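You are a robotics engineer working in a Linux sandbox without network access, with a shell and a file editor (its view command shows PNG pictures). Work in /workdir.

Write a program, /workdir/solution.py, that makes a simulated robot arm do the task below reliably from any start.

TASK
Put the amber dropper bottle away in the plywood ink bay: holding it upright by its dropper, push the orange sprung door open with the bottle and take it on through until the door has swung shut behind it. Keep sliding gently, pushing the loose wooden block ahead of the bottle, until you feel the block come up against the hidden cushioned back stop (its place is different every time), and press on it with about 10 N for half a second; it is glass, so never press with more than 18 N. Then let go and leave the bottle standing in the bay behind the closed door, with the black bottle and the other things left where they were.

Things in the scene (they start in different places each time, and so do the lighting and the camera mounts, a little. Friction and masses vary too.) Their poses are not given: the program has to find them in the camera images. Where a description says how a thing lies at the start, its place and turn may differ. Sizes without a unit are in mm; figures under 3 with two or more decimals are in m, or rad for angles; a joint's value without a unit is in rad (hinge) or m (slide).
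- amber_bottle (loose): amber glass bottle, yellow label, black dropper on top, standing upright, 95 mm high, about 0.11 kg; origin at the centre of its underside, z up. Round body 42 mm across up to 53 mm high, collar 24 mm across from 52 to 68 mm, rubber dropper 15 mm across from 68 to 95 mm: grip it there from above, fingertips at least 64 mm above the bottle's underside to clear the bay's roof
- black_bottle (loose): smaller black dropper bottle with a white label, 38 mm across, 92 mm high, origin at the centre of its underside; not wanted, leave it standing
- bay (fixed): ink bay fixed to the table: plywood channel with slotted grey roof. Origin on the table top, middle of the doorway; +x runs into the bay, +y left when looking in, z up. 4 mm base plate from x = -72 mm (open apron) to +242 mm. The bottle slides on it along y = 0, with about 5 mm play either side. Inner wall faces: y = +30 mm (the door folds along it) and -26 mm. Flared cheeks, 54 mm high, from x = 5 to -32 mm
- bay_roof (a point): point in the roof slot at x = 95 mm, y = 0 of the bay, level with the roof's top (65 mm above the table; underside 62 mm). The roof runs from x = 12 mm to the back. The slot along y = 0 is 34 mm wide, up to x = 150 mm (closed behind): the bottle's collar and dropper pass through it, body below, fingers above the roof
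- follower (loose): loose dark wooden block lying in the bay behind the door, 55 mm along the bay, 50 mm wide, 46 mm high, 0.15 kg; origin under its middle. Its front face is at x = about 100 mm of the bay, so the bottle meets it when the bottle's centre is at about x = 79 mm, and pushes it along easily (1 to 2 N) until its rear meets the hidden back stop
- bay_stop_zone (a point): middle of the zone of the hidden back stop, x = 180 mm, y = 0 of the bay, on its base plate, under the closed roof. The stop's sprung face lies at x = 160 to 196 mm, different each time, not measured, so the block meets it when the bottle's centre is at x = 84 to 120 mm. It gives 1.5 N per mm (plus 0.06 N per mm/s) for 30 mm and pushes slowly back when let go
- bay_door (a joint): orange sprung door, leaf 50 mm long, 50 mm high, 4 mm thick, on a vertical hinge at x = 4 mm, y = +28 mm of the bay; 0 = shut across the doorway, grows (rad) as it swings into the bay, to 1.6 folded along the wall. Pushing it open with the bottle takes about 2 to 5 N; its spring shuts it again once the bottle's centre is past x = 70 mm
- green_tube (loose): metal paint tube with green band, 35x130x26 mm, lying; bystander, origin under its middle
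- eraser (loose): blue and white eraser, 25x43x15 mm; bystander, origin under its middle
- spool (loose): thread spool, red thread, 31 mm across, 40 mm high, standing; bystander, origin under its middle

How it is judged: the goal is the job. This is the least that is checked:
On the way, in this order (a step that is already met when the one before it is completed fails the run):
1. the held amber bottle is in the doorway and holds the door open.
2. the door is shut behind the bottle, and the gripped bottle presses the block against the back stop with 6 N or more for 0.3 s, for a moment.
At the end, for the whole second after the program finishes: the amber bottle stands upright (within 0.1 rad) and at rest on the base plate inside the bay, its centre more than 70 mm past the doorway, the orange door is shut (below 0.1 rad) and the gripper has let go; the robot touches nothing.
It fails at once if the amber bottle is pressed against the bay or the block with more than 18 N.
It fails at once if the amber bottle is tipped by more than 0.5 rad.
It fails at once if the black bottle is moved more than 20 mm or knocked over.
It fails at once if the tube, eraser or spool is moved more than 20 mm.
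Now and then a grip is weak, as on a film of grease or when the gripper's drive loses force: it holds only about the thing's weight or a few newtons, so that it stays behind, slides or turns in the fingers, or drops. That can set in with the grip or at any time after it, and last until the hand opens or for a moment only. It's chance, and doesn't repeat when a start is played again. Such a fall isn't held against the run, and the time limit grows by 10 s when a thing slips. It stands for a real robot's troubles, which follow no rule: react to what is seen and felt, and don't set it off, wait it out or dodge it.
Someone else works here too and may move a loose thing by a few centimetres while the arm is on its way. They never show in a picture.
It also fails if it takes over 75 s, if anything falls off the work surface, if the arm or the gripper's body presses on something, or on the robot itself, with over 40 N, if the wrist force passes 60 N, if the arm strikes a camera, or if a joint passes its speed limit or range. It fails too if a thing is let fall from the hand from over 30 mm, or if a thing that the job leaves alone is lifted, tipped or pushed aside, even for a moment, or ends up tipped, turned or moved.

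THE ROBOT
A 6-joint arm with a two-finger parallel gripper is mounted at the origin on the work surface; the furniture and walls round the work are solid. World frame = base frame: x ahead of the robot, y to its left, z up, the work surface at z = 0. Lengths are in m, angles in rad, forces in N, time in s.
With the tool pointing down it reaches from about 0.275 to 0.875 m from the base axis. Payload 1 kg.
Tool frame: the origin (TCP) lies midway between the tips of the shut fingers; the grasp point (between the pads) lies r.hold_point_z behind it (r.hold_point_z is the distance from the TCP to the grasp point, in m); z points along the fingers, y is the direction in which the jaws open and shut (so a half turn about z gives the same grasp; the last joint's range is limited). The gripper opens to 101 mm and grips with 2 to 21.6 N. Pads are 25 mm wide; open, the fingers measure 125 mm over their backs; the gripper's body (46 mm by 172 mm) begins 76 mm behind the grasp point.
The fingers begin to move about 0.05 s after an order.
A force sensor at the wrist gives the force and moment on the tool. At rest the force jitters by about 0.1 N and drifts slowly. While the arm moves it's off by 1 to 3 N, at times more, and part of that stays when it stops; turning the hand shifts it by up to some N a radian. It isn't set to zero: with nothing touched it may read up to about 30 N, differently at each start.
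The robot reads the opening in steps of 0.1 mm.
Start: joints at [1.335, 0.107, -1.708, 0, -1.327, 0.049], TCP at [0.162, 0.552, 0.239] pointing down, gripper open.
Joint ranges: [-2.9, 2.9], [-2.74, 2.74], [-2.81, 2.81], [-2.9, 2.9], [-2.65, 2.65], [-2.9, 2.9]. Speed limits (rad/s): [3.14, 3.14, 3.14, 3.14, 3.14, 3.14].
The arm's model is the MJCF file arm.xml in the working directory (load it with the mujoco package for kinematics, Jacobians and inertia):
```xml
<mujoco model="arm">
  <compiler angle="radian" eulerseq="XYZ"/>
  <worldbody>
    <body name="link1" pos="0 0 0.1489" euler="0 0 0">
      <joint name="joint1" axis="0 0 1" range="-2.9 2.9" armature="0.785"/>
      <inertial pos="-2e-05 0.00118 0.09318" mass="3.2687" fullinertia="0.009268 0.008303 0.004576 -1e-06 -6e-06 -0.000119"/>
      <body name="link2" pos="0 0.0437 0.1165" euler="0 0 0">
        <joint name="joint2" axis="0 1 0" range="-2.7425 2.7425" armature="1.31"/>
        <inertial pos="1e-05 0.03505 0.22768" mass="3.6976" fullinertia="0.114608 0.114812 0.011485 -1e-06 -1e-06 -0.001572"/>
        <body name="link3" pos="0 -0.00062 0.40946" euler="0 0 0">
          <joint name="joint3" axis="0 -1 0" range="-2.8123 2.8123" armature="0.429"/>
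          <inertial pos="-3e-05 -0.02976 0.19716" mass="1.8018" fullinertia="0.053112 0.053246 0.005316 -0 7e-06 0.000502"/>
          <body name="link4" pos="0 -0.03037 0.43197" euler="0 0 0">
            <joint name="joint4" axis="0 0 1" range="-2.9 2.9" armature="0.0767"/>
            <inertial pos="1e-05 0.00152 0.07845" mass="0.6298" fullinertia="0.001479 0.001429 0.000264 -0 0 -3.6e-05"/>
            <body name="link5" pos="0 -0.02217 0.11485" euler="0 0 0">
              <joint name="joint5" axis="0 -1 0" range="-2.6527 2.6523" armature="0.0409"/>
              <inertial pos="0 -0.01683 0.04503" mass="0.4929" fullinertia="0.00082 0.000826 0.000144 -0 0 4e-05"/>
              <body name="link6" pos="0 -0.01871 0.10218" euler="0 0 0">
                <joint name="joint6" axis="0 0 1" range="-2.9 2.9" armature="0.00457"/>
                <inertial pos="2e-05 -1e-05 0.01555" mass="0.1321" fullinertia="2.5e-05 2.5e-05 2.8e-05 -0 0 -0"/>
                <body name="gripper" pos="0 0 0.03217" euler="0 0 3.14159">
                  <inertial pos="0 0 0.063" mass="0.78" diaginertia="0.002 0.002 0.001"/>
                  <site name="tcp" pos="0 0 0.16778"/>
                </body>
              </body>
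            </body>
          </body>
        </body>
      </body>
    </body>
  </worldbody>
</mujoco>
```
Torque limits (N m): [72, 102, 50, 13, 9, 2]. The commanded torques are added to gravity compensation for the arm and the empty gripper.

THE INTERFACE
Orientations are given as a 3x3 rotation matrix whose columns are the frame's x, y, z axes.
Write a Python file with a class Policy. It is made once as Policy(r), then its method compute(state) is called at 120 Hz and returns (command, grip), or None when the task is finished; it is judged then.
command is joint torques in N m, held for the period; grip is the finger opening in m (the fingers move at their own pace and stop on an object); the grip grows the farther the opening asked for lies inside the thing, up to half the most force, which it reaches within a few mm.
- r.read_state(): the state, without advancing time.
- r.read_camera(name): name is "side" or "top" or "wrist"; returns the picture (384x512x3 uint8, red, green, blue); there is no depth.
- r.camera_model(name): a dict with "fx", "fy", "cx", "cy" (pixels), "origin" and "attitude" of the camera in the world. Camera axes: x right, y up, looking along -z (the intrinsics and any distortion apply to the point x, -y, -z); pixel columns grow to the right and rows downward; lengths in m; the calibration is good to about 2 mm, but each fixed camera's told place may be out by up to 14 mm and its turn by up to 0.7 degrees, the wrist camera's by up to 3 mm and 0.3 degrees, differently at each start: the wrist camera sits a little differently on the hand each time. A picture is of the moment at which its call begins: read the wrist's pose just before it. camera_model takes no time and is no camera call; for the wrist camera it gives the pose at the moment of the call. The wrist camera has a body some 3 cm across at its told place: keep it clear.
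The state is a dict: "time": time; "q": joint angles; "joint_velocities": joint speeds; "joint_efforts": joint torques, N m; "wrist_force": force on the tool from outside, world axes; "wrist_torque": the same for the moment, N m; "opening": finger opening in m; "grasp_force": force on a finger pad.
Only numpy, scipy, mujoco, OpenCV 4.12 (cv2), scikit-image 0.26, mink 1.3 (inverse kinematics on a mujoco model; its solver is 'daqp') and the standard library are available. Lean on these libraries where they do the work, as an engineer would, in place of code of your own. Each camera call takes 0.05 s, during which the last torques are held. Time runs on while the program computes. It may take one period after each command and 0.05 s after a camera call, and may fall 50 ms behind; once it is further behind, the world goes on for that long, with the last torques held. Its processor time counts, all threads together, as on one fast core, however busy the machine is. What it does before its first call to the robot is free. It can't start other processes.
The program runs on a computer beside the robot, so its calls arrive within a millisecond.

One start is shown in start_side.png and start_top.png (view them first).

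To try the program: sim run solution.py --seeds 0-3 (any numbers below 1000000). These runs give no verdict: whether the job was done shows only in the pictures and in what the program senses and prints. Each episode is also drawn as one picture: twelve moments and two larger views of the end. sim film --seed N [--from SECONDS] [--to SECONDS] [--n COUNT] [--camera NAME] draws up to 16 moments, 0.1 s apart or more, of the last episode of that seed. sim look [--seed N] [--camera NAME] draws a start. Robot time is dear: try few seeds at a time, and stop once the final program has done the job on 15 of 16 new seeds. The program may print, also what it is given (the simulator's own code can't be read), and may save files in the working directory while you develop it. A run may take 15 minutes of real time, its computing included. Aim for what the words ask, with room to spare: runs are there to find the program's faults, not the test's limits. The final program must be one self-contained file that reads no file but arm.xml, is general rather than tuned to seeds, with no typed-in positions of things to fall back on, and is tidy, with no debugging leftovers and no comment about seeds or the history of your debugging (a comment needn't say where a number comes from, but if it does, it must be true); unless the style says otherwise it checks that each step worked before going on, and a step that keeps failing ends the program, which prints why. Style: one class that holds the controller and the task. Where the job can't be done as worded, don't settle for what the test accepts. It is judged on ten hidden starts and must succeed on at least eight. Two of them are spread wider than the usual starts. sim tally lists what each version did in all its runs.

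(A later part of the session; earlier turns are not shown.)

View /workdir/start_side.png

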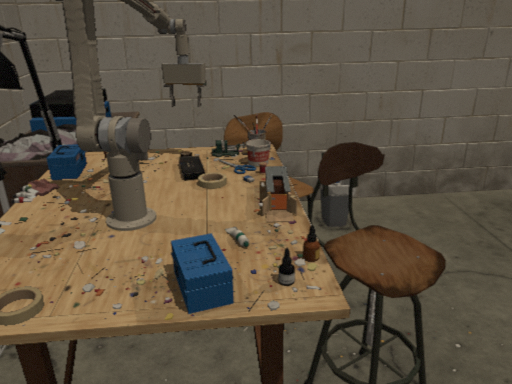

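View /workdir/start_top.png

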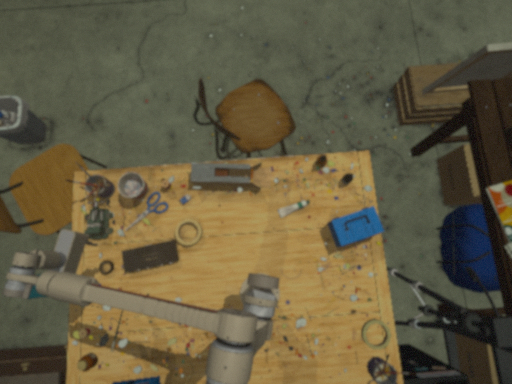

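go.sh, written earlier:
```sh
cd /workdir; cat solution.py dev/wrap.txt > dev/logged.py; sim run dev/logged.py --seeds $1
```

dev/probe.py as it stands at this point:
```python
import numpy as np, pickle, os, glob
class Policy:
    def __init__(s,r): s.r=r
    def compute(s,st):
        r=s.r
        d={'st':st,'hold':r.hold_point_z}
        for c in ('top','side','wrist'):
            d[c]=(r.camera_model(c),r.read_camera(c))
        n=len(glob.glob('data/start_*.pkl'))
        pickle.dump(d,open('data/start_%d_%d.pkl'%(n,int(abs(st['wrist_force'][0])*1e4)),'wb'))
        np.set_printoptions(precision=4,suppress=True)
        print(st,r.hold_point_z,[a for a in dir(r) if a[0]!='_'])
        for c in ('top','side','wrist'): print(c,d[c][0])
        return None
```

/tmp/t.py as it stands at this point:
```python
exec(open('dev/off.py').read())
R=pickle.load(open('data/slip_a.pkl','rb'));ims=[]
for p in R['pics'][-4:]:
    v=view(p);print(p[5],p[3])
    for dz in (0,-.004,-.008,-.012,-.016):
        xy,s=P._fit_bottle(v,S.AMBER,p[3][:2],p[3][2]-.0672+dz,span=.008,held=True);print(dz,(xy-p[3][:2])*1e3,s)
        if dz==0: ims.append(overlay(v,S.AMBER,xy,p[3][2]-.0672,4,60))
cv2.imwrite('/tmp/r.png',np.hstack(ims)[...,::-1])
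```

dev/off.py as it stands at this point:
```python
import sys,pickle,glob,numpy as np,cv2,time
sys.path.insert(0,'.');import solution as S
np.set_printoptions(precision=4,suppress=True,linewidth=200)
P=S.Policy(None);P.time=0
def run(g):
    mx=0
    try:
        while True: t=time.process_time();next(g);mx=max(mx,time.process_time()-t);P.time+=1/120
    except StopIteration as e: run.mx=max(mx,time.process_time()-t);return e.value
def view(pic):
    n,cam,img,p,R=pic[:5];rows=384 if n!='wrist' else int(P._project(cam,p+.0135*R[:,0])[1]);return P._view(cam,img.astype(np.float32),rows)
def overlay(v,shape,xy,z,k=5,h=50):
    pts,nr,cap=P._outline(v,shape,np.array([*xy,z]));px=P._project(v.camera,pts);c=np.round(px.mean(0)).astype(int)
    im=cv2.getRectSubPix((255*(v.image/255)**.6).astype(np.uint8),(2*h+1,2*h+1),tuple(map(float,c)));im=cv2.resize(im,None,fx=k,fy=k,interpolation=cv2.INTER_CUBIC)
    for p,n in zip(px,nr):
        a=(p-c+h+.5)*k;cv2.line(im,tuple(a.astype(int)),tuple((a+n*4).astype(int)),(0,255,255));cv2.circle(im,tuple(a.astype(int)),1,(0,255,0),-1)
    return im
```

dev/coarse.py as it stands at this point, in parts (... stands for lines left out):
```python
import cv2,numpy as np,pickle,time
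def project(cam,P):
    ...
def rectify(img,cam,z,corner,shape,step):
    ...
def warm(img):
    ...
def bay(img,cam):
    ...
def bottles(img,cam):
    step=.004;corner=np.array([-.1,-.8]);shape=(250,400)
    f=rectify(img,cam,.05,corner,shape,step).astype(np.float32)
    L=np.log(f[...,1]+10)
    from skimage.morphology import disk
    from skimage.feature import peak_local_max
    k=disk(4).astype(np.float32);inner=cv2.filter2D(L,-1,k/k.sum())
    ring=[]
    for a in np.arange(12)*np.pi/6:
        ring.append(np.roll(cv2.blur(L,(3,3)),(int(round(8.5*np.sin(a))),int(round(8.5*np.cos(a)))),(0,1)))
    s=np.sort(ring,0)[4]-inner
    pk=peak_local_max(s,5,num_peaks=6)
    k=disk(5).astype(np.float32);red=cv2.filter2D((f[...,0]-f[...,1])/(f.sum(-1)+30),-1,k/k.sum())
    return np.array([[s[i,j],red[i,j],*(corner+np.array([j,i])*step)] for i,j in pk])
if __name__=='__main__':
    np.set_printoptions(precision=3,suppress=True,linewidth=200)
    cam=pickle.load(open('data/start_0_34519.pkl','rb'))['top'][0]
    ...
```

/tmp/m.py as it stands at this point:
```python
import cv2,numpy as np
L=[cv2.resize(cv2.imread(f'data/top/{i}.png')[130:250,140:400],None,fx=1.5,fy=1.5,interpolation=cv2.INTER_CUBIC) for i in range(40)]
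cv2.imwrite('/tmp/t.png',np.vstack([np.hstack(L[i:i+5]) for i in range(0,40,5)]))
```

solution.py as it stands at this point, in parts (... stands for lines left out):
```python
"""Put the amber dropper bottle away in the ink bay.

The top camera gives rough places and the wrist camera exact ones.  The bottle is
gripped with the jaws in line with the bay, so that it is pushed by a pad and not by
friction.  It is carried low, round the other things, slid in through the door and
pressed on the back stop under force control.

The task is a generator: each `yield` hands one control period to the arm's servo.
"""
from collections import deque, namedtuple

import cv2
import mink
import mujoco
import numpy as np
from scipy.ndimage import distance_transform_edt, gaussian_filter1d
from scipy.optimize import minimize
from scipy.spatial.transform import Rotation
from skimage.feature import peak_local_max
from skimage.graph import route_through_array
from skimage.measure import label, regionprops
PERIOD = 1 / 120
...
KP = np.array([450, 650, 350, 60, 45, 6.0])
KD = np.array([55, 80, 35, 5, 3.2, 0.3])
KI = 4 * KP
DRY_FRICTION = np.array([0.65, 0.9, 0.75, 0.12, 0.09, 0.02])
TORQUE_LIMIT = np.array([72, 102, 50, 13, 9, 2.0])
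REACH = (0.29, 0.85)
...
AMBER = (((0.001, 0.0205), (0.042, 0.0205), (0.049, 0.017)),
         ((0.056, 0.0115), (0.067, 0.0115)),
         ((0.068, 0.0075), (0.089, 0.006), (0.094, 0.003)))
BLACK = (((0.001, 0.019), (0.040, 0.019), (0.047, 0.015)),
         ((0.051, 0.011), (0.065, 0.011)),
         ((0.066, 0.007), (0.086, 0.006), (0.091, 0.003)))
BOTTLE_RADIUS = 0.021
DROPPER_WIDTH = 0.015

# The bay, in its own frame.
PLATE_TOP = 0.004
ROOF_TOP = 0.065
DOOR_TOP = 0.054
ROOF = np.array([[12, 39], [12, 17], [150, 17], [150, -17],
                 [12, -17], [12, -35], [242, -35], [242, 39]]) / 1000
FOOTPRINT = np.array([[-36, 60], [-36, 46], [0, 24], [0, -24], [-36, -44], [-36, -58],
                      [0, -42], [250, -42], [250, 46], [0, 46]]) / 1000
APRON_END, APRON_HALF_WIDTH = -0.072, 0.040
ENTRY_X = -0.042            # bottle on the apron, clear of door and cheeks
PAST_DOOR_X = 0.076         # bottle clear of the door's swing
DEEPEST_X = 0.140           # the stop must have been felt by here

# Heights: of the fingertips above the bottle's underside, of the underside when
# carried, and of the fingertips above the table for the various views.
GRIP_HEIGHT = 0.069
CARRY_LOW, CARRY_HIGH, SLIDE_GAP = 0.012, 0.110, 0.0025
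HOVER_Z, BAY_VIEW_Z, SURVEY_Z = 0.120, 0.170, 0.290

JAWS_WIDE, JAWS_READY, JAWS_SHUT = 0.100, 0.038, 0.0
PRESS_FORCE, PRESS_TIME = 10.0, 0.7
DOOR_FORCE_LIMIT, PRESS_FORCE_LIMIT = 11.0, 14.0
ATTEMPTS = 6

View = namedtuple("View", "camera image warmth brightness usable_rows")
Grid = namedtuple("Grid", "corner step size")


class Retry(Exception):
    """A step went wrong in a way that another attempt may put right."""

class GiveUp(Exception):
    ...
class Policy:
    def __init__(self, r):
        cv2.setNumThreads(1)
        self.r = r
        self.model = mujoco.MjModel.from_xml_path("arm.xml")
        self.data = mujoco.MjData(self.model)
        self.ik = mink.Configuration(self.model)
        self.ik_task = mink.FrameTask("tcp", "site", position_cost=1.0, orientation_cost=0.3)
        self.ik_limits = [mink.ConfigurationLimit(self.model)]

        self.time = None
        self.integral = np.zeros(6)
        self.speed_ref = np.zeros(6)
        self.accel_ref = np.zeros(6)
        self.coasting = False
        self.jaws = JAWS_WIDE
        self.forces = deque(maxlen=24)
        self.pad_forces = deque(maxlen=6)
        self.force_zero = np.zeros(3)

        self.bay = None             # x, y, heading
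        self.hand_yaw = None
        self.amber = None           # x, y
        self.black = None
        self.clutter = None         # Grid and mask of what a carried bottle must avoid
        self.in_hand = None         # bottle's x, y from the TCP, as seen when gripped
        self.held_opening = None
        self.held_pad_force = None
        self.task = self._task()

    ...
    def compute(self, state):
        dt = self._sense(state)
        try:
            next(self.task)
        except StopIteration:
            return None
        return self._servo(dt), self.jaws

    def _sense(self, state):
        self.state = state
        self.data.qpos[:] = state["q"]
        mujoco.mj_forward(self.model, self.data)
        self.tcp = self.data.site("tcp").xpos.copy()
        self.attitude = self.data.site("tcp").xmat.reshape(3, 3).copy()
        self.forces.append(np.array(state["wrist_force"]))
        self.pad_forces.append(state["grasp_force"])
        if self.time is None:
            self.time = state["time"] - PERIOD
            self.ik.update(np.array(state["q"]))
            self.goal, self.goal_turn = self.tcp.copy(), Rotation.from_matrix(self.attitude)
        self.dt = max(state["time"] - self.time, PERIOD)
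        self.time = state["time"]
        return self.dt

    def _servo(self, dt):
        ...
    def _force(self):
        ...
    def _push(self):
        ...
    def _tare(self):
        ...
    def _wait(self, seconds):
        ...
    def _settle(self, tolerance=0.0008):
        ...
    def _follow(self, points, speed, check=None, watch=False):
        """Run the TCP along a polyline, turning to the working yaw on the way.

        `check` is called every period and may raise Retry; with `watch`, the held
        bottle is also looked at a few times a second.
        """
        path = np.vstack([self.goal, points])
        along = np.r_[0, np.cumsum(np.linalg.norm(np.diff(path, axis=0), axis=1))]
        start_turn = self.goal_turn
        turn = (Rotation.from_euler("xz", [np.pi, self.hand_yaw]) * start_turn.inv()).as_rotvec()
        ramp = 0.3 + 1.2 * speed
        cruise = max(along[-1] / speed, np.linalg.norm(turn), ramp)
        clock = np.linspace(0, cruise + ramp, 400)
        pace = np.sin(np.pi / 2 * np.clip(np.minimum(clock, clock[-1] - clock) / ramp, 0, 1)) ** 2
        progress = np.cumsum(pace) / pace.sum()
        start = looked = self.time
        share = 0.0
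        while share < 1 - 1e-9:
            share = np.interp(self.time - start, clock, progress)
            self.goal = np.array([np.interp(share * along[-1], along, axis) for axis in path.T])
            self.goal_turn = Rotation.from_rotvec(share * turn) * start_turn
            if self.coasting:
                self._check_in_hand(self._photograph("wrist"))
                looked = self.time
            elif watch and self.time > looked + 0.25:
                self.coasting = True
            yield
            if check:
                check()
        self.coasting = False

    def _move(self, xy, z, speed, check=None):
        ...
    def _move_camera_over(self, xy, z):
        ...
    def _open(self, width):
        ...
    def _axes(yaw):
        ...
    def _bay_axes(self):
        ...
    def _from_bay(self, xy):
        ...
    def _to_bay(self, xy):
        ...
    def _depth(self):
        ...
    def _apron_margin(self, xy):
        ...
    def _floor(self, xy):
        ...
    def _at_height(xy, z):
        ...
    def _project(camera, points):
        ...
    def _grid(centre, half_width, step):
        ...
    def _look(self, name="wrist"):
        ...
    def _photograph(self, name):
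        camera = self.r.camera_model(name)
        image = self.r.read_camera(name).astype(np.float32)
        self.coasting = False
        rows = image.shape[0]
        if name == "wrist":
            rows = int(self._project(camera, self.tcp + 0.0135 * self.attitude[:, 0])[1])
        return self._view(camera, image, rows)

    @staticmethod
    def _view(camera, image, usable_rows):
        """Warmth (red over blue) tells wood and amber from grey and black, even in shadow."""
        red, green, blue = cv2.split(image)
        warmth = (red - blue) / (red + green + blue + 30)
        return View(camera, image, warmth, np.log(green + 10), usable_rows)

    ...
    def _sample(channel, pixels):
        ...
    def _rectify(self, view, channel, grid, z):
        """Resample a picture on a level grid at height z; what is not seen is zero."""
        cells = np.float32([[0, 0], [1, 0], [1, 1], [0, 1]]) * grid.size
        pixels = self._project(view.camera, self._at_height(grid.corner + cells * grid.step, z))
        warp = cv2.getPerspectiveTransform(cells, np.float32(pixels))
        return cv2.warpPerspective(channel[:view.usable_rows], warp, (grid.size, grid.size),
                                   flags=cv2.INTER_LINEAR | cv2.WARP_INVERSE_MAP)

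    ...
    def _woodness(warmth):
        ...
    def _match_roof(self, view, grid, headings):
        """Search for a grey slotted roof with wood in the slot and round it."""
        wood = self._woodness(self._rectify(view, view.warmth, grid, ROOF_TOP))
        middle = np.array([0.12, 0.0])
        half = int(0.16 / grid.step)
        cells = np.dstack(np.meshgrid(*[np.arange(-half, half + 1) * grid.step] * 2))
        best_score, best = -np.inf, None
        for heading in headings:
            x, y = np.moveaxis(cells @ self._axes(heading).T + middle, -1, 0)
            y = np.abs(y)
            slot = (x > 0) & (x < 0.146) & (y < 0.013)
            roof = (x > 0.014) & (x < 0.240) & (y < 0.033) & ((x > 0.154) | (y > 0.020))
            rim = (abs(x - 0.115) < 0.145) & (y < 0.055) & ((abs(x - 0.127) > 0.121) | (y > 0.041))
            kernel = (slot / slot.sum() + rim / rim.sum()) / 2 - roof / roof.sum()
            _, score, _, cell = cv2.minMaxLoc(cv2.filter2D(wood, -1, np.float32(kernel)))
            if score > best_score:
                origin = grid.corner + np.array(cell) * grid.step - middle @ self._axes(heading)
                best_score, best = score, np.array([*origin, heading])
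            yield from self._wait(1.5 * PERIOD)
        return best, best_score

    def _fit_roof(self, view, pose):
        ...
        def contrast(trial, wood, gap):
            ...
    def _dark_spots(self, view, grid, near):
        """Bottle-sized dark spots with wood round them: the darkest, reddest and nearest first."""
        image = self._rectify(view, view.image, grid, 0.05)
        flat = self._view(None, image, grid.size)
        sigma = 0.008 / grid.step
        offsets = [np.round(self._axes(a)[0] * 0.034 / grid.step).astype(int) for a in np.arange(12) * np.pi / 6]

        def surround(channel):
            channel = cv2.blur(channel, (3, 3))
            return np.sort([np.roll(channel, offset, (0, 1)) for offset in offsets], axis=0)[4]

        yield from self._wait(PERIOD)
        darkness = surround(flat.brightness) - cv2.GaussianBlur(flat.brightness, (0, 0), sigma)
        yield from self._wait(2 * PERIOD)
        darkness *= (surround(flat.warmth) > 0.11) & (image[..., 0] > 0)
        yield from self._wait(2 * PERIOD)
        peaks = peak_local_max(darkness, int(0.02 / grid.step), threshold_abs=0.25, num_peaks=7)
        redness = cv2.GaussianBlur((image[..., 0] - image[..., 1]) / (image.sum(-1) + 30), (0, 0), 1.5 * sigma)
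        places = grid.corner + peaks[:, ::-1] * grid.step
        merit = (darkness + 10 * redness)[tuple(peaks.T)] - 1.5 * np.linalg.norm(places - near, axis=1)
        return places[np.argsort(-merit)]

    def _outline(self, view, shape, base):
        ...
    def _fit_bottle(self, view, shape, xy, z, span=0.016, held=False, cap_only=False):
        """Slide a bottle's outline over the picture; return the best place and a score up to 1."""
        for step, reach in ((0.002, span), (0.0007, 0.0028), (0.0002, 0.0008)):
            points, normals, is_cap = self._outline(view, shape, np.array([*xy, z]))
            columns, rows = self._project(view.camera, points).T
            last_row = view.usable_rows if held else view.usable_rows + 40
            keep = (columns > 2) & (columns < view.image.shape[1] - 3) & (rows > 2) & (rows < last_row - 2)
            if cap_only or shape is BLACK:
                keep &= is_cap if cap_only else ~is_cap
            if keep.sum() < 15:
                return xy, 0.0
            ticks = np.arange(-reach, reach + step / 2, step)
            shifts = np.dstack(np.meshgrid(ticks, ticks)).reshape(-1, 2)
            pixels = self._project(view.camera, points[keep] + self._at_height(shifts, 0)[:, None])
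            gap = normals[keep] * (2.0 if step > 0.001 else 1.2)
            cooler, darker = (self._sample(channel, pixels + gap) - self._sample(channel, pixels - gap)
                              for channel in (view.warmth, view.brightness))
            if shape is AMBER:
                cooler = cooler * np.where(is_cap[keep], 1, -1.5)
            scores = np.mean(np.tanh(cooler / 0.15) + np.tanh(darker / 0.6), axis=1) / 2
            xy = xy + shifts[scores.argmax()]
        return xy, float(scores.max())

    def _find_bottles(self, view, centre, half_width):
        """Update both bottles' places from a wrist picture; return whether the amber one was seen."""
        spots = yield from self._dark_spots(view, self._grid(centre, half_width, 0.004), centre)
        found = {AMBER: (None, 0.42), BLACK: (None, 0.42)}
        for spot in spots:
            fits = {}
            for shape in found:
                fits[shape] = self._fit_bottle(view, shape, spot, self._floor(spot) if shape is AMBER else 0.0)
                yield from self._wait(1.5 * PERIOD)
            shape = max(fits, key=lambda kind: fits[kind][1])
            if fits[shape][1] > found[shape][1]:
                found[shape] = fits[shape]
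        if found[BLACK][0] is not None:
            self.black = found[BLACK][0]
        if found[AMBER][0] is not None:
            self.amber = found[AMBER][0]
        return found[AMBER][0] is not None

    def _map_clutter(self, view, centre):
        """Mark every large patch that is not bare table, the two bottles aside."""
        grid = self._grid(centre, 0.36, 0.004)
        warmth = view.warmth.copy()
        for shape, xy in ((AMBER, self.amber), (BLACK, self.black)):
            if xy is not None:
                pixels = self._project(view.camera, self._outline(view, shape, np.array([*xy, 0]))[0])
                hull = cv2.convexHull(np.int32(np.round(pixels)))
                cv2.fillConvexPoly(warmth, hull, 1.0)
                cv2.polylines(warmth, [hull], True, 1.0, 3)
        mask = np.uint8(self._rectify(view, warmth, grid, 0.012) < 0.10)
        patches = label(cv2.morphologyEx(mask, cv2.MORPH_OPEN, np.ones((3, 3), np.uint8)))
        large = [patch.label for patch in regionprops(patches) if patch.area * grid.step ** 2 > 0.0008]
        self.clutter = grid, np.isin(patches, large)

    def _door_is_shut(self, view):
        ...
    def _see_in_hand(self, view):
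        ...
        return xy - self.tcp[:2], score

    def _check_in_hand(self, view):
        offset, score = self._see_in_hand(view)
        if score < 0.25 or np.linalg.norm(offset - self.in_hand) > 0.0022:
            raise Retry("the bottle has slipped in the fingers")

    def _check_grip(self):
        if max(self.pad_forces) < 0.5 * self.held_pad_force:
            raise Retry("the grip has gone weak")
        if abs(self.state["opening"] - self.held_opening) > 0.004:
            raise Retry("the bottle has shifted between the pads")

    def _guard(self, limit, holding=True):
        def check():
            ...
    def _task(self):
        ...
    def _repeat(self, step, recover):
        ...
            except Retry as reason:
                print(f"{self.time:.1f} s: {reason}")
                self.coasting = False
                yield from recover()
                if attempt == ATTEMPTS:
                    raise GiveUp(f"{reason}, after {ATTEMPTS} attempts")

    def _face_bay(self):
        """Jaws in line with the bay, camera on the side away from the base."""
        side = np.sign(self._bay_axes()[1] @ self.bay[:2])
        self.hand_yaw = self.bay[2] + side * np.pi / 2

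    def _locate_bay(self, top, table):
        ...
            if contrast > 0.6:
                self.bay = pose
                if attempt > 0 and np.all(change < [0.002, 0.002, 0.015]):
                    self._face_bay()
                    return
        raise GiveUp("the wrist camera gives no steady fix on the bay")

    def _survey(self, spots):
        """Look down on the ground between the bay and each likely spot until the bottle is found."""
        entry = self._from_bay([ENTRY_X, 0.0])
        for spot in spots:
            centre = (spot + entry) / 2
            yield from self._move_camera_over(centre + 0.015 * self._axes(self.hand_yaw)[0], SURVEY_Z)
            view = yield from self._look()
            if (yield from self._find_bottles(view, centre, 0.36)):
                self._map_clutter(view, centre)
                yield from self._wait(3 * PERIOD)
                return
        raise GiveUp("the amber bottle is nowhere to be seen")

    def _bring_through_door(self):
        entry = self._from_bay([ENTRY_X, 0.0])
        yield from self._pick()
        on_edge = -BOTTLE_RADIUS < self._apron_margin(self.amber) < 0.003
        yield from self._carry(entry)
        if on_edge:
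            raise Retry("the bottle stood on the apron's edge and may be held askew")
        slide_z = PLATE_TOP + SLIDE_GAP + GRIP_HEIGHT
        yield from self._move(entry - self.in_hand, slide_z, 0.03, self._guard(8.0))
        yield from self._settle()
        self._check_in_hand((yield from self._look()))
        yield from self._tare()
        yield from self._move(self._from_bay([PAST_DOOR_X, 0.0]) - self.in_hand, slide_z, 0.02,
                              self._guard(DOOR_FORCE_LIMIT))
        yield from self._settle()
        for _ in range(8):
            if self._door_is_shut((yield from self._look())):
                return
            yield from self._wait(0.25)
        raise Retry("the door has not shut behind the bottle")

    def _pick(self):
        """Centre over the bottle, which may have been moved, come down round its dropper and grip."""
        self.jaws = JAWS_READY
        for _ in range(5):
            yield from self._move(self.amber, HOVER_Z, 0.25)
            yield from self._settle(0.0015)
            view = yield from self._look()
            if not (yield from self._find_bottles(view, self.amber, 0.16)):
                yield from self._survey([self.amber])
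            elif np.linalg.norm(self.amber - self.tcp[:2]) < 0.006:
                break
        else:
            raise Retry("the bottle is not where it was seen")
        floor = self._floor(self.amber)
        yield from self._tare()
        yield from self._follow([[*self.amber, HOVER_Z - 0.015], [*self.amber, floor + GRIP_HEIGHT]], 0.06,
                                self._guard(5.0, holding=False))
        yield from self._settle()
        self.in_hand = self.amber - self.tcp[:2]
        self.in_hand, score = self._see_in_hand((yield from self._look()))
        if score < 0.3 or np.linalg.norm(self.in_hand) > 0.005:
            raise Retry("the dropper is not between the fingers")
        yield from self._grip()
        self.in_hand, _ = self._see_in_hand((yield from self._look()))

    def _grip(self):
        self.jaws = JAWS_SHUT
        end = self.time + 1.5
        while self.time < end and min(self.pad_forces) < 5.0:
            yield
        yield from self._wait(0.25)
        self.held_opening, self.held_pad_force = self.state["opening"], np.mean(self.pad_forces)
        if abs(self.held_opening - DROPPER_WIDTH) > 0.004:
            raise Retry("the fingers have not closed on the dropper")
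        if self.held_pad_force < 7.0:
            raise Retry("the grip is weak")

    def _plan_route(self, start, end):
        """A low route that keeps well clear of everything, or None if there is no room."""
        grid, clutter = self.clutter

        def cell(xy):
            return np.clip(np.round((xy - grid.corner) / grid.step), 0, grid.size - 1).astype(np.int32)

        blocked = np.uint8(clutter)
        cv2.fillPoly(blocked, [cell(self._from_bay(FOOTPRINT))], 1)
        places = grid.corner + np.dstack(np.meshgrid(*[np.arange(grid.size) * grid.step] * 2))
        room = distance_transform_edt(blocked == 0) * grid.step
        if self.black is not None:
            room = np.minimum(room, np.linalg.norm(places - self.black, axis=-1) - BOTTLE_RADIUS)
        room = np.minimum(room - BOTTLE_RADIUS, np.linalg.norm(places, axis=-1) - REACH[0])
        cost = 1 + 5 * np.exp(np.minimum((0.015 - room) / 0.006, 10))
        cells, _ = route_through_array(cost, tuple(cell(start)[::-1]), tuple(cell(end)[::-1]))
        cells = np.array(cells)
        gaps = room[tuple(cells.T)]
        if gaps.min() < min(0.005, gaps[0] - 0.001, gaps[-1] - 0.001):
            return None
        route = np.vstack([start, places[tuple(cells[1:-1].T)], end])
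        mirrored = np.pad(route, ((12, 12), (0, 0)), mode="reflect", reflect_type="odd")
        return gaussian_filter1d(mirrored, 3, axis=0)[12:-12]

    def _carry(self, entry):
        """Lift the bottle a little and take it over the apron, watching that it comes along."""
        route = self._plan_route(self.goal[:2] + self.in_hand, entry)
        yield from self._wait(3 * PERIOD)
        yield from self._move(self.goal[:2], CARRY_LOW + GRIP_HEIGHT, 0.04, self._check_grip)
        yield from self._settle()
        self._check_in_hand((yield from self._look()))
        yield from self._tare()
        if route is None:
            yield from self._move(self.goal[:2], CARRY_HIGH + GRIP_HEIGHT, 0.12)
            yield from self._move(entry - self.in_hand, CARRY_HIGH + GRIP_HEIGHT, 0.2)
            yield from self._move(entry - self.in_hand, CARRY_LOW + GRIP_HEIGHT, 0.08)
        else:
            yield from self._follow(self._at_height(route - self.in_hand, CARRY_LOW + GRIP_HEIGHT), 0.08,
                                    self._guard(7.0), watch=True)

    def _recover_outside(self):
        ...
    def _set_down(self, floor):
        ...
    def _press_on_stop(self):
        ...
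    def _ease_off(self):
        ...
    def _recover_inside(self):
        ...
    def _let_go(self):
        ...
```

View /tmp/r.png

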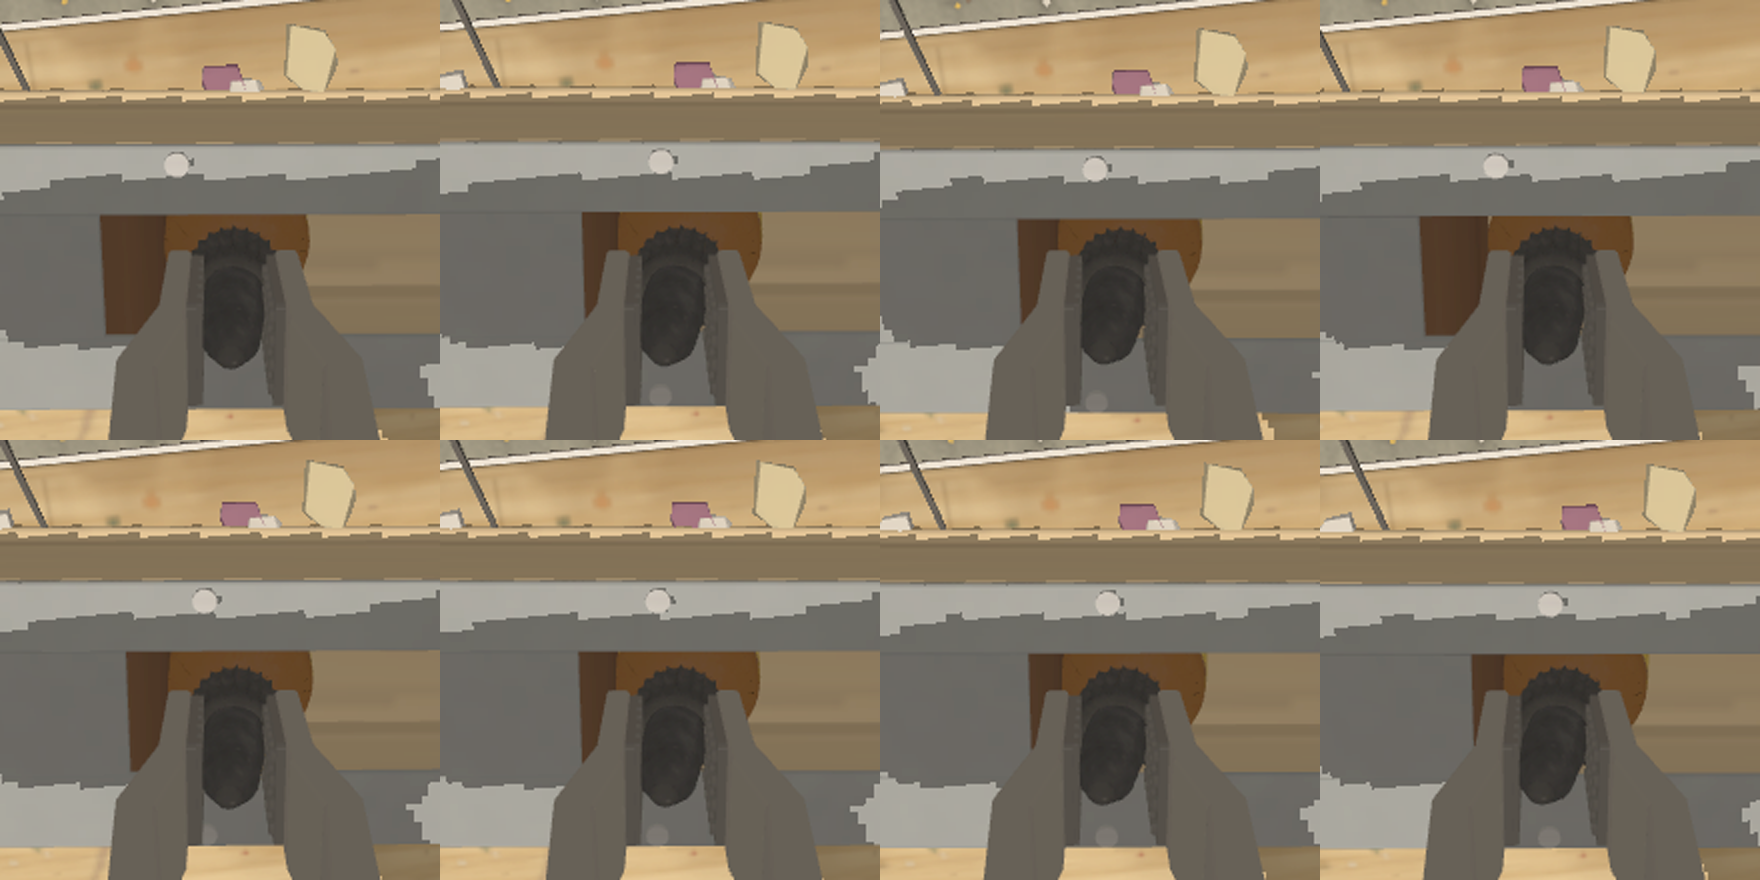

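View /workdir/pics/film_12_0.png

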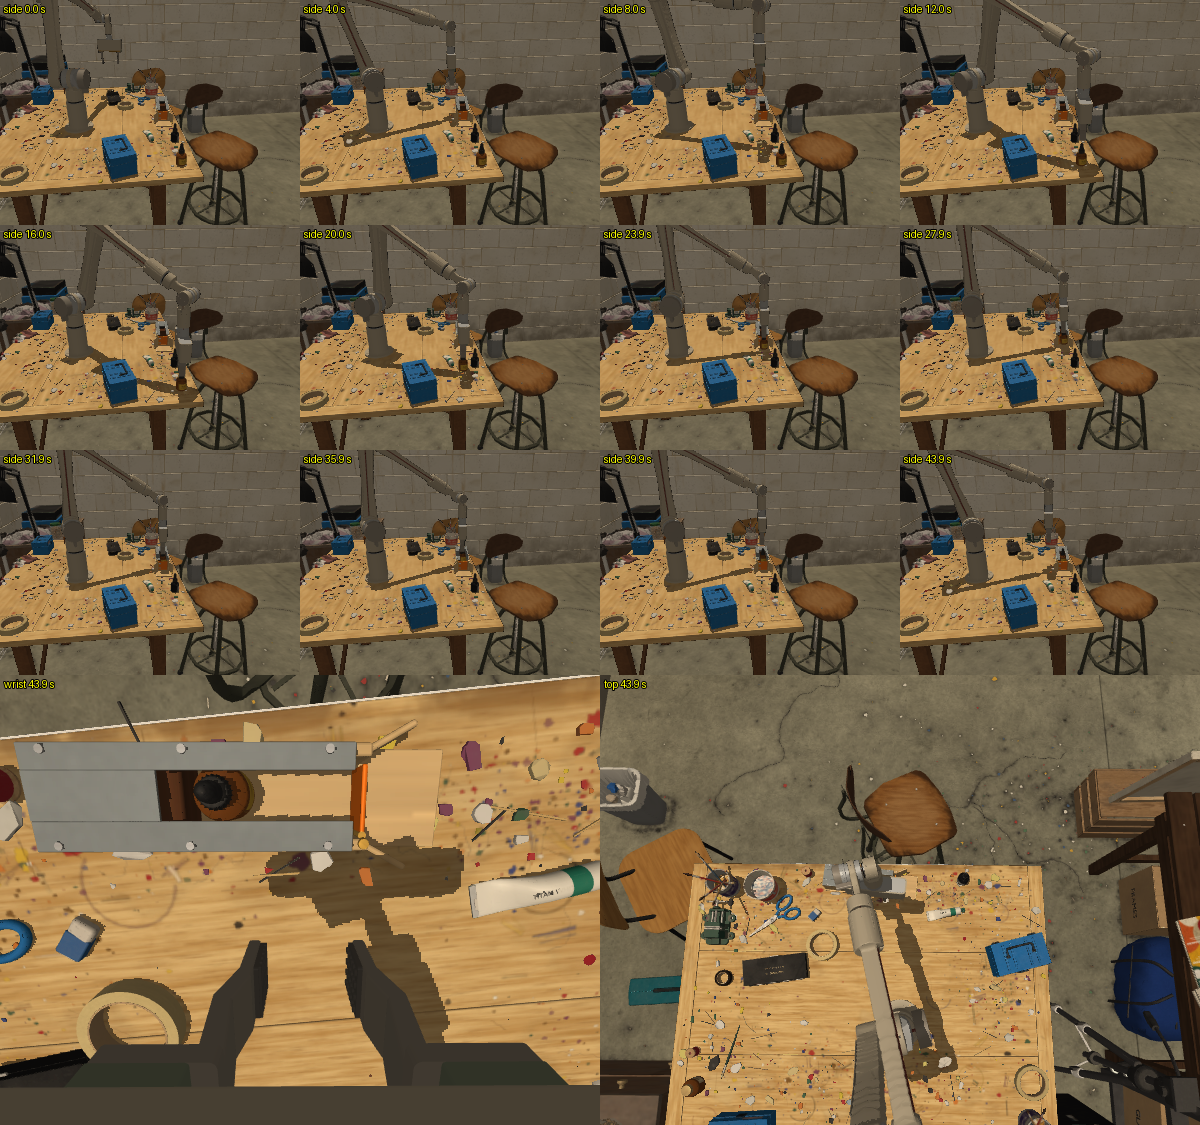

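```bash
cd /workdir; python - <<'E'
s=open('solution.py').read()
def rep(a,b):
    global s
    assert s.count(a)==1,(s.count(a),a)
    s=s.replace(a,b)
rep('''The top camera gives rough places and the wrist camera exact ones.  The bottle is
gripped with the jaws in line with the bay, so that it is pushed by a pad and not by
friction.  It is carried low, round the other things, slid in through the door and
pressed on the back stop under force control.
''','''The top camera gives rough places and the wrist camera exact ones.  The short, tapered
dropper alone cannot keep the bottle upright against the door, so it is gripped with
the jaws in line with the bay and the fingertips seated on top of the collar.  The
bottle is carried low, round the other things, slid in through the door and pressed
on the back stop under force control.  A failing grip shows in the finger opening,
the pad force or the wrist picture; the bottle is then stood down and gripped afresh.
''')
rep("DROPPER_WIDTH = 0.015\n","GRIPPED_WIDTH = 0.0143      # finger opening on the foot of the dropper\n")
rep("ENTRY_X = -0.042            # bottle on the apron, clear of door and cheeks\n","ENTRY_X = -0.040            # bottle on the apron, clear of door and cheeks\nNO_RETURN_X = 0.050         # the door's tip is about to pass behind the bottle\n")
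rep("GRIP_HEIGHT = 0.069","GRIP_HEIGHT = 0.0673")
rep("0.110, 0.0025","0.110, 0.0022")
rep("JAWS_WIDE, JAWS_READY, JAWS_SHUT = 0.100, 0.038, 0.0","JAWS_WIDE, JAWS_READY, JAWS_LOOSE, JAWS_SHUT = 0.100, 0.038, 0.016, 0.0")
rep("DOOR_FORCE_LIMIT, PRESS_FORCE_LIMIT = 11.0, 14.0","DOOR_FORCE_LIMIT, PRESS_FORCE_LIMIT = 11.0, 14.5")
rep('"camera image warmth brightness usable_rows"','"camera image warmth brightness fingertip_row"')
rep('''        self.held_opening = None
        self.held_pad_force = None
''','''        self.held_opening = None
        self.inside = False         # the bottle is past the door
''')
rep('''        dt = self._sense(state)
''','''        self._sense(state)
''')
rep("self._servo(dt), self.jaws","self._servo(self.dt), self.jaws")
rep('''        self.time = state["time"]
        return self.dt
''','''        self.time = state["time"]
''')
rep('''        rows = image.shape[0]
        if name == "wrist":
            rows = int(self._project(camera, self.tcp + 0.0135 * self.attitude[:, 0])[1])
        return self._view(camera, image, rows)
''','''        fingertip_row = None
        if name == "wrist":
            fingertip_row = int(self._project(camera, self.tcp + 0.0135 * self.attitude[:, 0])[1])
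        return self._view(camera, image, fingertip_row)
''')
rep("def _view(camera, image, usable_rows):","def _view(camera, image, fingertip_row=None):")
rep("np.log(green + 10), usable_rows)","np.log(green + 10), fingertip_row)")
rep("channel[:view.usable_rows], warp","channel, warp")
rep("self._rectify(view, view.warmth, grid, ROOF_TOP)","self._rectify(view, view.warmth[:view.fingertip_row], grid, ROOF_TOP)")
rep("self._view(None, image, grid.size)","self._view(None, image)")
rep("last_row = view.usable_rows if held else view.usable_rows + 40","last_row = view.fingertip_row + (0 if held else 80)")
rep("self._rectify(view, warmth, grid, 0.012)","self._rectify(view, warmth[:view.fingertip_row], grid, 0.012)")
rep("for spot in spots:\n            fits","for spot in [centre, *spots]:\n            fits")
rep('''        if found[BLACK][0] is not None:
            self.black = found[BLACK][0]
        if found[AMBER][0] is not None:
            self.amber = found[AMBER][0]
        return found[AMBER][0] is not None
''','''        amber, black = found[AMBER][0], found[BLACK][0]
        if black is not None and (self.black is None or 0.01 < np.linalg.norm(black - self.black) < 0.08):
            self.black = black
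        if amber is not None:
            self.amber = amber
        return amber is not None
''')
rep('''            if self.coasting:
                self._check_in_hand(self._photograph("wrist"))
                looked = self.time
''','''            if self.coasting:
                self._check_in_hand(self._photograph("wrist"))
                looked = self.time
''')
a=s.index("    def _check_grip(self):");b=s.index("    def _face_bay(self):")
s=s[:a]+'''    def _guard(self, force_limit=np.inf, spread_limit=None):
        """A check on the wrist force and, given how far the jaws may be prised apart, on the grip."""
        def check():
            if spread_limit is not None:
                spread = self.state["opening"] - self.held_opening
                if max(self.pad_forces) < 6.0:
                    raise Retry("the grip has gone weak")
                if spread < -0.00045:
                    raise Retry("the bottle is sliding out of the fingers")
                if spread > spread_limit:
                    raise Retry("the bottle is tilting between the pads")
            if np.linalg.norm(self._force()) > force_limit:
                raise Retry("the way is blocked")
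        return check

    # --------------------------------------------------------------------- task

    def _task(self):
        try:
            yield from self._wait(0.5)
            top = yield from self._look("top")
            table = self._grid([0.0, 0.0], REACH[1], 0.005)
            yield from self._locate_bay(top, table)
            spots = yield from self._dark_spots(top, table, self._from_bay([-0.2, 0.0]))
            yield from self._survey(spots)
            yield from self._put_away()
            print("Done: the bottle stands in the bay behind the closed door.")
        except GiveUp as reason:
            print(f"Stopped: {reason}.")

    def _put_away(self):
        for _ in range(ATTEMPTS):
            try:
                if self.inside:
                    yield from self._pick_in_bay()
                else:
                    yield from self._pick()
                    yield from self._carry()
                    yield from self._pass_door()
                yield from self._press_on_stop()
                yield from self._let_go()
                yield from self._inspect()
                return
            except Retry as reason:
                print(f"At {self.time:.1f} s {reason}.")
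                self.coasting = False
                yield from self._recover()
        raise GiveUp(f"all {ATTEMPTS} attempts went wrong")

'''+s[b:]
a=s.index("    def _survey(self, spots):");b=s.index("    def _plan_route(")
s=s[:a]+'''    def _survey(self, spots):
        """Look down on the ground between the bay and each likely spot until the bottle is found."""
        entry = self._from_bay([ENTRY_X, 0.0])
        spots = deque(spots)
        for _ in range(5):
            if not spots:
                break
            spot = spots.popleft()
            centre = (spot + entry) / 2
            yield from self._move_camera_over(centre + 0.015 * self._axes(self.hand_yaw)[0], SURVEY_Z)
            view = yield from self._look()
            if (yield from self._find_bottles(view, centre, 0.36)):
                if np.linalg.norm(self.amber - spot) > 0.10:
                    spots.appendleft(self.amber)
                    continue
                self._map_clutter(view, centre)
                yield from self._wait(3 * PERIOD)
                return
        raise GiveUp("the amber bottle is nowhere to be seen standing")

    def _pick(self):
        """Centre over the bottle, which may have been moved meanwhile, and grip it."""
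        self.jaws = JAWS_WIDE
        for _ in range(5):
            yield from self._move(self.amber, HOVER_Z, 0.25)
            yield from self._settle(0.0015)
            view = yield from self._look()
            if not (yield from self._find_bottles(view, self.amber, 0.16)):
                yield from self._survey([self.amber])
            elif np.linalg.norm(self.amber - self.tcp[:2]) < 0.008:
                break
        else:
            raise Retry("the bottle is not where it was seen")
        floor = self._floor(self.amber)
        yield from self._descend(floor)
        view = yield from self._look()
        xy, score = self._fit_bottle(view, AMBER, self.amber, floor, span=0.008, held=True)
        if score < 0.3 or np.linalg.norm(xy - self.tcp[:2]) > 0.004:
            raise Retry("the dropper is not between the fingers")
        self.in_hand = xy - self.tcp[:2]
        yield from self._grip(floor)

    def _pick_in_bay(self):
        yield from self._see_in_bay()
        yield from self._move(self.amber - self.in_hand, HOVER_Z, 0.15)
        yield from self._descend(PLATE_TOP, self.in_hand)
        yield from self._grip(PLATE_TOP)
        yield from self._slide_past_door(self._guard(DOOR_FORCE_LIMIT, 0.0025))

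    def _descend(self, floor, offset=0.0):
        """Bring the open fingers down round the dropper, to just above the collar."""
        self.jaws = JAWS_READY
        yield from self._tare()
        xy = self.amber - offset
        yield from self._follow([[*xy, HOVER_Z - 0.012], [*xy, floor + GRIP_HEIGHT + 0.005]], 0.06, self._guard(5.0))
        yield from self._settle()

    def _grip(self, floor):
        """Close loosely round the dropper, feel down onto the collar, then squeeze."""
        self.jaws = JAWS_LOOSE
        yield from self._wait(0.15)
        yield from self._tare()
        while self._force()[2] < 3.5:
            if self.tcp[2] < floor + GRIP_HEIGHT - 0.004:
                raise Retry("the fingertips have missed the collar")
            self.goal = self.goal - [0, 0, 0.008 * self.dt]
            yield
        self.goal = np.array([*self.goal[:2], self.tcp[2]])
        self.jaws = JAWS_SHUT
        yield from self._wait(0.35)
        self.held_opening = self.state["opening"]
        if abs(self.held_opening - GRIPPED_WIDTH) > 0.0015:
            raise Retry("the fingers have not closed on the foot of the dropper")
        self._guard(spread_limit=0.001)()

'''+s[b:]
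a=s.index("    def _carry(self")
s=s[:a]+'''    def _carry(self):
        """Lift the bottle a little and take it over the apron, watching that it comes along."""
        entry = self._from_bay([ENTRY_X, 0.0])
        low, high = CARRY_LOW + GRIP_HEIGHT, CARRY_HIGH + GRIP_HEIGHT
        holding = self._guard(spread_limit=0.0015)
        yield from self._move(self.goal[:2], low, 0.04, holding)
        yield from self._settle(0.0015)
        self.in_hand, score = self._see_in_hand((yield from self._look()))
        holding()
        if score < 0.25:
            raise Retry("the bottle is not seen in the hand")
        route = self._plan_route(self.goal[:2] + self.in_hand, entry)
        yield from self._tare()
        if route is None:
            yield from self._move(self.goal[:2], high, 0.10, holding)
            yield from self._move(entry - self.in_hand, high, 0.2)
            yield from self._move(entry - self.in_hand, low, 0.08, self._guard(7.0, 0.0015))
        else:
            yield from self._follow(self._at_height(route - self.in_hand, low), 0.08,
                                    self._guard(7.0, 0.0015), watch=True)
        if -BOTTLE_RADIUS < self._apron_margin(self.amber) < 0.003:
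            raise Retry("the bottle may be held askew, having stood on the apron's edge")

    def _slide_to(self, depth, speed, check=None):
        yield from self._move(self._from_bay([depth, 0.0]) - self.in_hand,
                              PLATE_TOP + SLIDE_GAP + GRIP_HEIGHT, speed, check)

    def _pass_door(self):
        yield from self._slide_to(ENTRY_X, 0.03, self._guard(8.0, 0.0015))
        yield from self._settle()
        self._check_in_hand((yield from self._look()))
        yield from self._tare()
        yield from self._slide_past_door(self._guard(DOOR_FORCE_LIMIT, 0.0025))

    def _slide_past_door(self, check):
        """Slide on until the door is free of the bottle, and see that it has shut."""
        for depth in (PAST_DOOR_X, PAST_DOOR_X + 0.006):
            yield from self._slide_to(max(depth, self._depth()), 0.022, check)
            yield from self._settle()
            if self.inside and self._depth() > PAST_DOOR_X + 0.01:
                return              # too far in to see the door, or to hold it
            self.inside = True
            for _ in range(4):
                if self._door_is_shut((yield from self._look())):
                    return
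                yield from self._wait(0.25)
        raise Retry("the door has not shut behind the bottle")

    def _feed(self, force):
        """One period of sliding along the bay so as to push with the given force."""
        speed = np.clip(0.002 * (force - self._push()), -0.014, 0.014)
        self.goal = self.goal + speed * self.dt * np.array([*self._bay_axes()[0], 0.0])
        yield

    def _press_on_stop(self):
        """Push the block along until the stop is felt, then hold the wanted force on it."""
        yield from self._tare()
        check = self._guard(PRESS_FORCE_LIMIT, 0.004)
        pressed, end = 0.0, self.time + 12.0
        while pressed < PRESS_TIME:
            check()
            if self._depth() > DEEPEST_X or self.time > end:
                raise Retry("there is no steady press on the back stop")
            pressed = pressed + self.dt if abs(self._push() - PRESS_FORCE) < 1.0 else 0.0
            yield from self._feed(PRESS_FORCE)
        print(f"Pressed with {self._push():.1f} N, {1000 * self._depth():.0f} mm into the bay.")

    def _let_go(self):
        """Ease off the back stop if it pushes, stand the bottle down, open and rise."""
        end = self.time + 3.0
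        while self.inside and self._push() > 2.5 and self._depth() > PAST_DOOR_X and self.time < end:
            yield from self._feed(0.0)
        self.amber = self.tcp[:2] + self.in_hand
        standing = self._floor(self.amber) + GRIP_HEIGHT
        yield from self._tare()
        while self.goal[2] > standing and self._force()[2] < 2.5:
            self.goal = self.goal - [0, 0, 0.02 * self.dt]
            yield
        yield from self._open_and_rise()

    def _open_and_rise(self):
        yield from self._open(JAWS_READY)
        yield from self._wait(0.15)
        yield from self._move(self.goal[:2], max(HOVER_Z, self.goal[2]), 0.1)

    def _see_in_bay(self):
        """Find the bottle by its cap, looking straight down through the slot."""
        yield from self._move_camera_over(self._from_bay([0.06, 0.0]), HOVER_Z + 0.02)
        view = yield from self._look()
        self.amber, score = self._fit_bottle(view, AMBER, self.amber, PLATE_TOP, span=0.024, cap_only=True)
        if score < 0.35:
            raise GiveUp("the bottle is not seen standing in the bay")
        return view

    def _inspect(self):
        view = yield from self._see_in_bay()
        if self._to_bay(self.amber)[0] < 0.073 or not self._door_is_shut(view):
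            raise Retry("the bottle is not well behind a shut door")

    def _recover(self):
        """Get the bottle clear of the door, forwards or backwards, and let go for a fresh grip."""
        if self.jaws != JAWS_SHUT:
            yield from self._open_and_rise()
            return
        in_doorway = self._apron_margin(self.tcp[:2]) > 0 and ENTRY_X + 0.01 < self._depth() < PAST_DOOR_X
        if in_doorway:
            self.inside = self.inside or self._depth() > NO_RETURN_X
            try:
                yield from self._slide_to(PAST_DOOR_X + 0.004 if self.inside else ENTRY_X, 0.04,
                                          self._guard(PRESS_FORCE_LIMIT))
            except Retry:
                raise GiveUp("the bottle is stuck in the doorway") from None
        yield from self._let_go()
'''
rep("ENTRY_X + 0.01 < self._depth() < PAST_DOOR_X\n        if in_doorway:","ENTRY_X + 0.01 < self._depth() < PAST_DOOR_X\n        if in_doorway:")
open('solution.py','w').write(s)
w=open('dev/wrap.txt').read().replace("ATTEMPTS=1\n","").replace(",s.held_pad_force","").replace("        if out is None:","        if s.time>74.5 and out is not None: print('DEV TIMEOUT');out=None\n        if out is None:")
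w=w.replace("            pickle.dump(","""            g=lambda k:np.array([l[k] for l in s.log]);h=(g('jaws')==0)&(g('grasp_force')>5);D=g('d')[:,0];Fn=np.linalg.norm(g('F'),axis=1)
            for nm,k in (('door',h&(D>-.03)&(D<.07)),('press',h&(D>.078))):
                if k.any():print(nm,'F %.1f Fz %.1f open %.1f..%.1f'%(Fn[k].max(),g('F')[k,2].max(),g('opening')[k].min()*1e3,g('opening')[k].max()*1e3),end='; ')
            if len(ev)>1:print('inhand dev %.1f score %.2f'%(np.linalg.norm(ev[1:,1:3],axis=1).max(),ev[:,3].min()))
            pickle.dump(""")
open('dev/wrap.txt','w').write(w)
o=open('dev/off.py').read().replace("rows=384 if","rows=None if");open('dev/off.py','w').write(o)
E
cat > /tmp/t.py <<'E'
exec(open('dev/off.py').read())
cam=pickle.load(open('data/start_0_34519.pkl','rb'))['top'][0];table=P._grid([0,0],.85,.005)
for i in range(40):
    v=P._view(cam,cv2.imread(f'data/top/{i}.png')[...,::-1].astype(np.float32))
    P.bay,s=run(P._match_roof(v,table,np.radians(np.arange(0,360,8))))
    print(i,P.bay,round(s,2),*run(P._dark_spots(v,table,P._from_bay([-.2,0])))[:3])
E
python /tmp/t.py; sh dev/go.sh 4-6
```

```text
0 [0.4708 0.0101 1.5359] 0.86 [ 0.47  -0.405] [ 0.475 -0.215] [-0.17  0.62]
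1 [0.484  0.0536 1.8151] 0.94 [ 0.505 -0.245] [ 0.435 -0.285] [-0.16   0.625]
2 [0.4708 0.0601 1.5359] 0.9 [ 0.45 -0.22] [ 0.455 -0.31 ] [-0.16  0.6 ]
3 [ 0.4575 -0.1393  1.6755] 0.96 [ 0.495 -0.38 ] [ 0.47 -0.31] [-0.155  0.6  ]
4 [ 0.4508 -0.0399  1.5359] 0.73 [ 0.465 -0.245] [ 0.43  -0.345] [-0.22  0.59]
5 [ 0.4508 -0.0699  1.5359] 0.85 [ 0.36 -0.27] [ 0.465 -0.21 ] [-0.17   0.595]
6 [ 0.4558 -0.1449  1.5359] 0.82 [ 0.42 -0.3 ] [ 0.49  -0.285] [-0.125  0.63 ]
7 [ 0.4908 -0.0199  1.5359] 0.88 [ 0.38  -0.195] [ 0.495 -0.305] [-0.165  0.645]
8 [0.449  0.0636 1.8151] 0.86 [ 0.45  -0.275] [ 0.435 -0.155] [-0.22  0.57]
9 [ 0.4742 -0.0232  1.3963] 0.78 [ 0.45 -0.25] [ 0.4  -0.31] [-0.1   0.65]
10 [0.4658 0.0101 1.5359] 0.95 [ 0.405 -0.235] [ 0.485 -0.26 ] [0.64  0.115]
11 [ 0.4608 -0.0699  1.5359] 0.82 [ 0.435 -0.27 ] [ 0.4   -0.365] [0.625 0.08 ]
12 [0.4808 0.0201 1.5359] 0.74 [ 0.395 -0.255] [ 0.45  -0.305] [-0.135  0.635]
13 [0.4875 0.0057 1.6755] 0.95 [ 0.455 -0.155] [ 0.495 -0.35 ] [-0.155  0.6  ]
14 [ 0.4425 -0.1393  1.6755] 0.92 [ 0.365 -0.26 ] [ 0.43 -0.32] [-0.18   0.625]
15 [0.4592 0.0668 1.3963] 0.8 [ 0.375 -0.215] [ 0.395 -0.345] [-0.13   0.655]
16 [ 0.4758 -0.0149  1.5359] 0.82 [ 0.405 -0.29 ] [ 0.48  -0.265] [-0.14   0.605]
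17 [ 0.4875 -0.0193  1.6755] 0.88 [ 0.42  -0.165] [ 0.455 -0.315] [-0.05  0.19]
18 [0.4742 0.0268 1.3963] 0.89 [ 0.48  -0.275] [ 0.41  -0.375] [-0.115  0.64 ]
19 [0.4608 0.0501 1.5359] 0.84 [ 0.43 -0.09] [ 0.445 -0.34 ] [-0.155  0.615]
20 [ 0.4825 -0.0593  1.6755] 0.92 [ 0.47  -0.255] [ 0.49 -0.19] [-0.17   0.625]
21 [0.4508 0.0501 1.5359] 0.81 [ 0.465 -0.34 ] [ 0.48  -0.135] [-0.155  0.64 ]
22 [ 0.4425 -0.0893  1.6755] 0.77 [ 0.455 -0.225] [ 0.43 -0.33] [-0.155  0.615]
23 [0.4858 0.0851 1.5359] 0.88 [ 0.4  -0.25] [ 0.43 -0.31] [-0.135  0.66 ]
24 [ 0.5025 -0.1243  1.6755] 0.78 [ 0.415 -0.275] [ 0.495 -0.25 ] [-0.14  0.61]
25 [ 0.4758 -0.0899  1.5359] 0.9 [ 0.45 -0.4 ] [ 0.42  -0.205] [-0.14  0.64]
26 [0.4725 0.0557 1.6755] 0.91 [ 0.495 -0.1  ] [ 0.455 -0.32 ] [-0.16  0.62]
27 [0.4908 0.0001 1.5359] 0.86 [ 0.46  -0.275] [ 0.51 -0.33] [-0.125  0.64 ]
28 [0.4508 0.1001 1.5359] 0.86 [ 0.435 -0.245] [ 0.5   -0.325] [-0.21  0.6 ]
29 [0.4608 0.0601 1.5359] 0.86 [ 0.42  -0.085] [ 0.455 -0.335] [-0.17   0.615]
30 [0.4875 0.0057 1.6755] 0.91 [ 0.44 -0.39] [ 0.435 -0.175] [-0.135  0.615]
31 [ 0.4825 -0.0743  1.6755] 0.89 [ 0.39  -0.195] [ 0.48 -0.28] [-0.2    0.575]
32 [ 0.4708 -0.0549  1.5359] 0.71 [ 0.485 -0.285] [ 0.49 -0.19] [-0.16   0.635]
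33 [0.4392 0.0218 1.3963] 0.78 [ 0.445 -0.125] [ 0.335 -0.365] [-0.115  0.665]
34 [ 0.4775 -0.0243  1.6755] 0.9 [ 0.44 -0.36] [ 0.47  -0.145] [-0.155  0.605]
35 [ 0.469  -0.1014  1.8151] 0.91 [ 0.385 -0.285] [ 0.33 -0.18] [-0.245 -0.355]
36 [0.4608 0.0551 1.5359] 0.91 [ 0.34  -0.285] [ 0.415 -0.3  ] [-0.14   0.635]
37 [0.4675 0.0857 1.6755] 0.86 [ 0.365 -0.38 ] [ 0.4  -0.21] [-0.155  0.625]
38 [ 0.4458 -0.0299  1.5359] 0.78 [ 0.415 -0.235] [ 0.385 -0.355] [-0.11  0.68]
39 [ 0.4708 -0.0999  1.5359] 0.82 [ 0.53  -0.285] [ 0.435 -0.245] [-0.145  0.59 ]
seed 4: ran (37.41 s, 0.19 s of it while the program computed)
  peaks (forces smoothed over 0.04 s; joint_speed as a share of its limit): {'wrist_N': 14.07, 'joint_speed': 0.31}
  printed:
    Pressed with 9.9 N, 113 mm into the bay.
    final [96.  -4.7] 0.61
    Done: the bottle stands in the bay behind the closed door.
    log 7790 bay [ 0.461 -0.067  1.499] in_hand [-0.4  0.1] held 0.014157
    door F 7.4 Fz 2.9 open 14.2..14.6; press F 11.0 Fz 7.8 open 14.3..15.9; inhand dev 0.8 score 0.60
seed 5: ran (38.16 s, 0.2 s of it while the program computed)
  peaks (forces smoothed over 0.04 s; joint_speed as a share of its limit): {'wrist_N': 11.16, 'joint_speed': 0.32}
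  printed:
    Pressed with 9.8 N, 110 mm into the bay.
    final [94.3 -2.8] 0.73
    Done: the bottle stands in the bay behind the closed door.
    log 1452 bay [ 0.444 -0.087  1.53 ] in_hand [-0.5 -0.3] held 0.014036
    door F 6.5 Fz 3.4 open 14.0..14.4; press F 11.8 Fz 8.5 open 14.0..15.6; inhand dev 0.5 score 0.74
seed 6: ran (38.05 s, 0.17 s of it while the program computed)
  peaks (forces smoothed over 0.04 s; joint_speed as a share of its limit): {'wrist_N': 13.18, 'joint_speed': 0.35}
  printed:
    Pressed with 9.9 N, 115 mm into the bay.
    final [98.1 -4.9] 0.68
    Done: the bottle stands in the bay behind the closed door.
    log 3367 bay [ 0.434 -0.164  1.584] in_hand [ 0.1 -0.2] held 0.014036
    door F 6.5 Fz 3.0 open 14.0..14.4; press F 13.3 Fz 12.7 open 14.0..15.7; inhand dev 0.5 score 0.81
seed 4 drawn, picture: /workdir/pics/film_15_4.png
seed 5 drawn, picture: /workdir/pics/film_15_5.png
seed 6 drawn, picture: /workdir/pics/film_15_6.png
3 run
```

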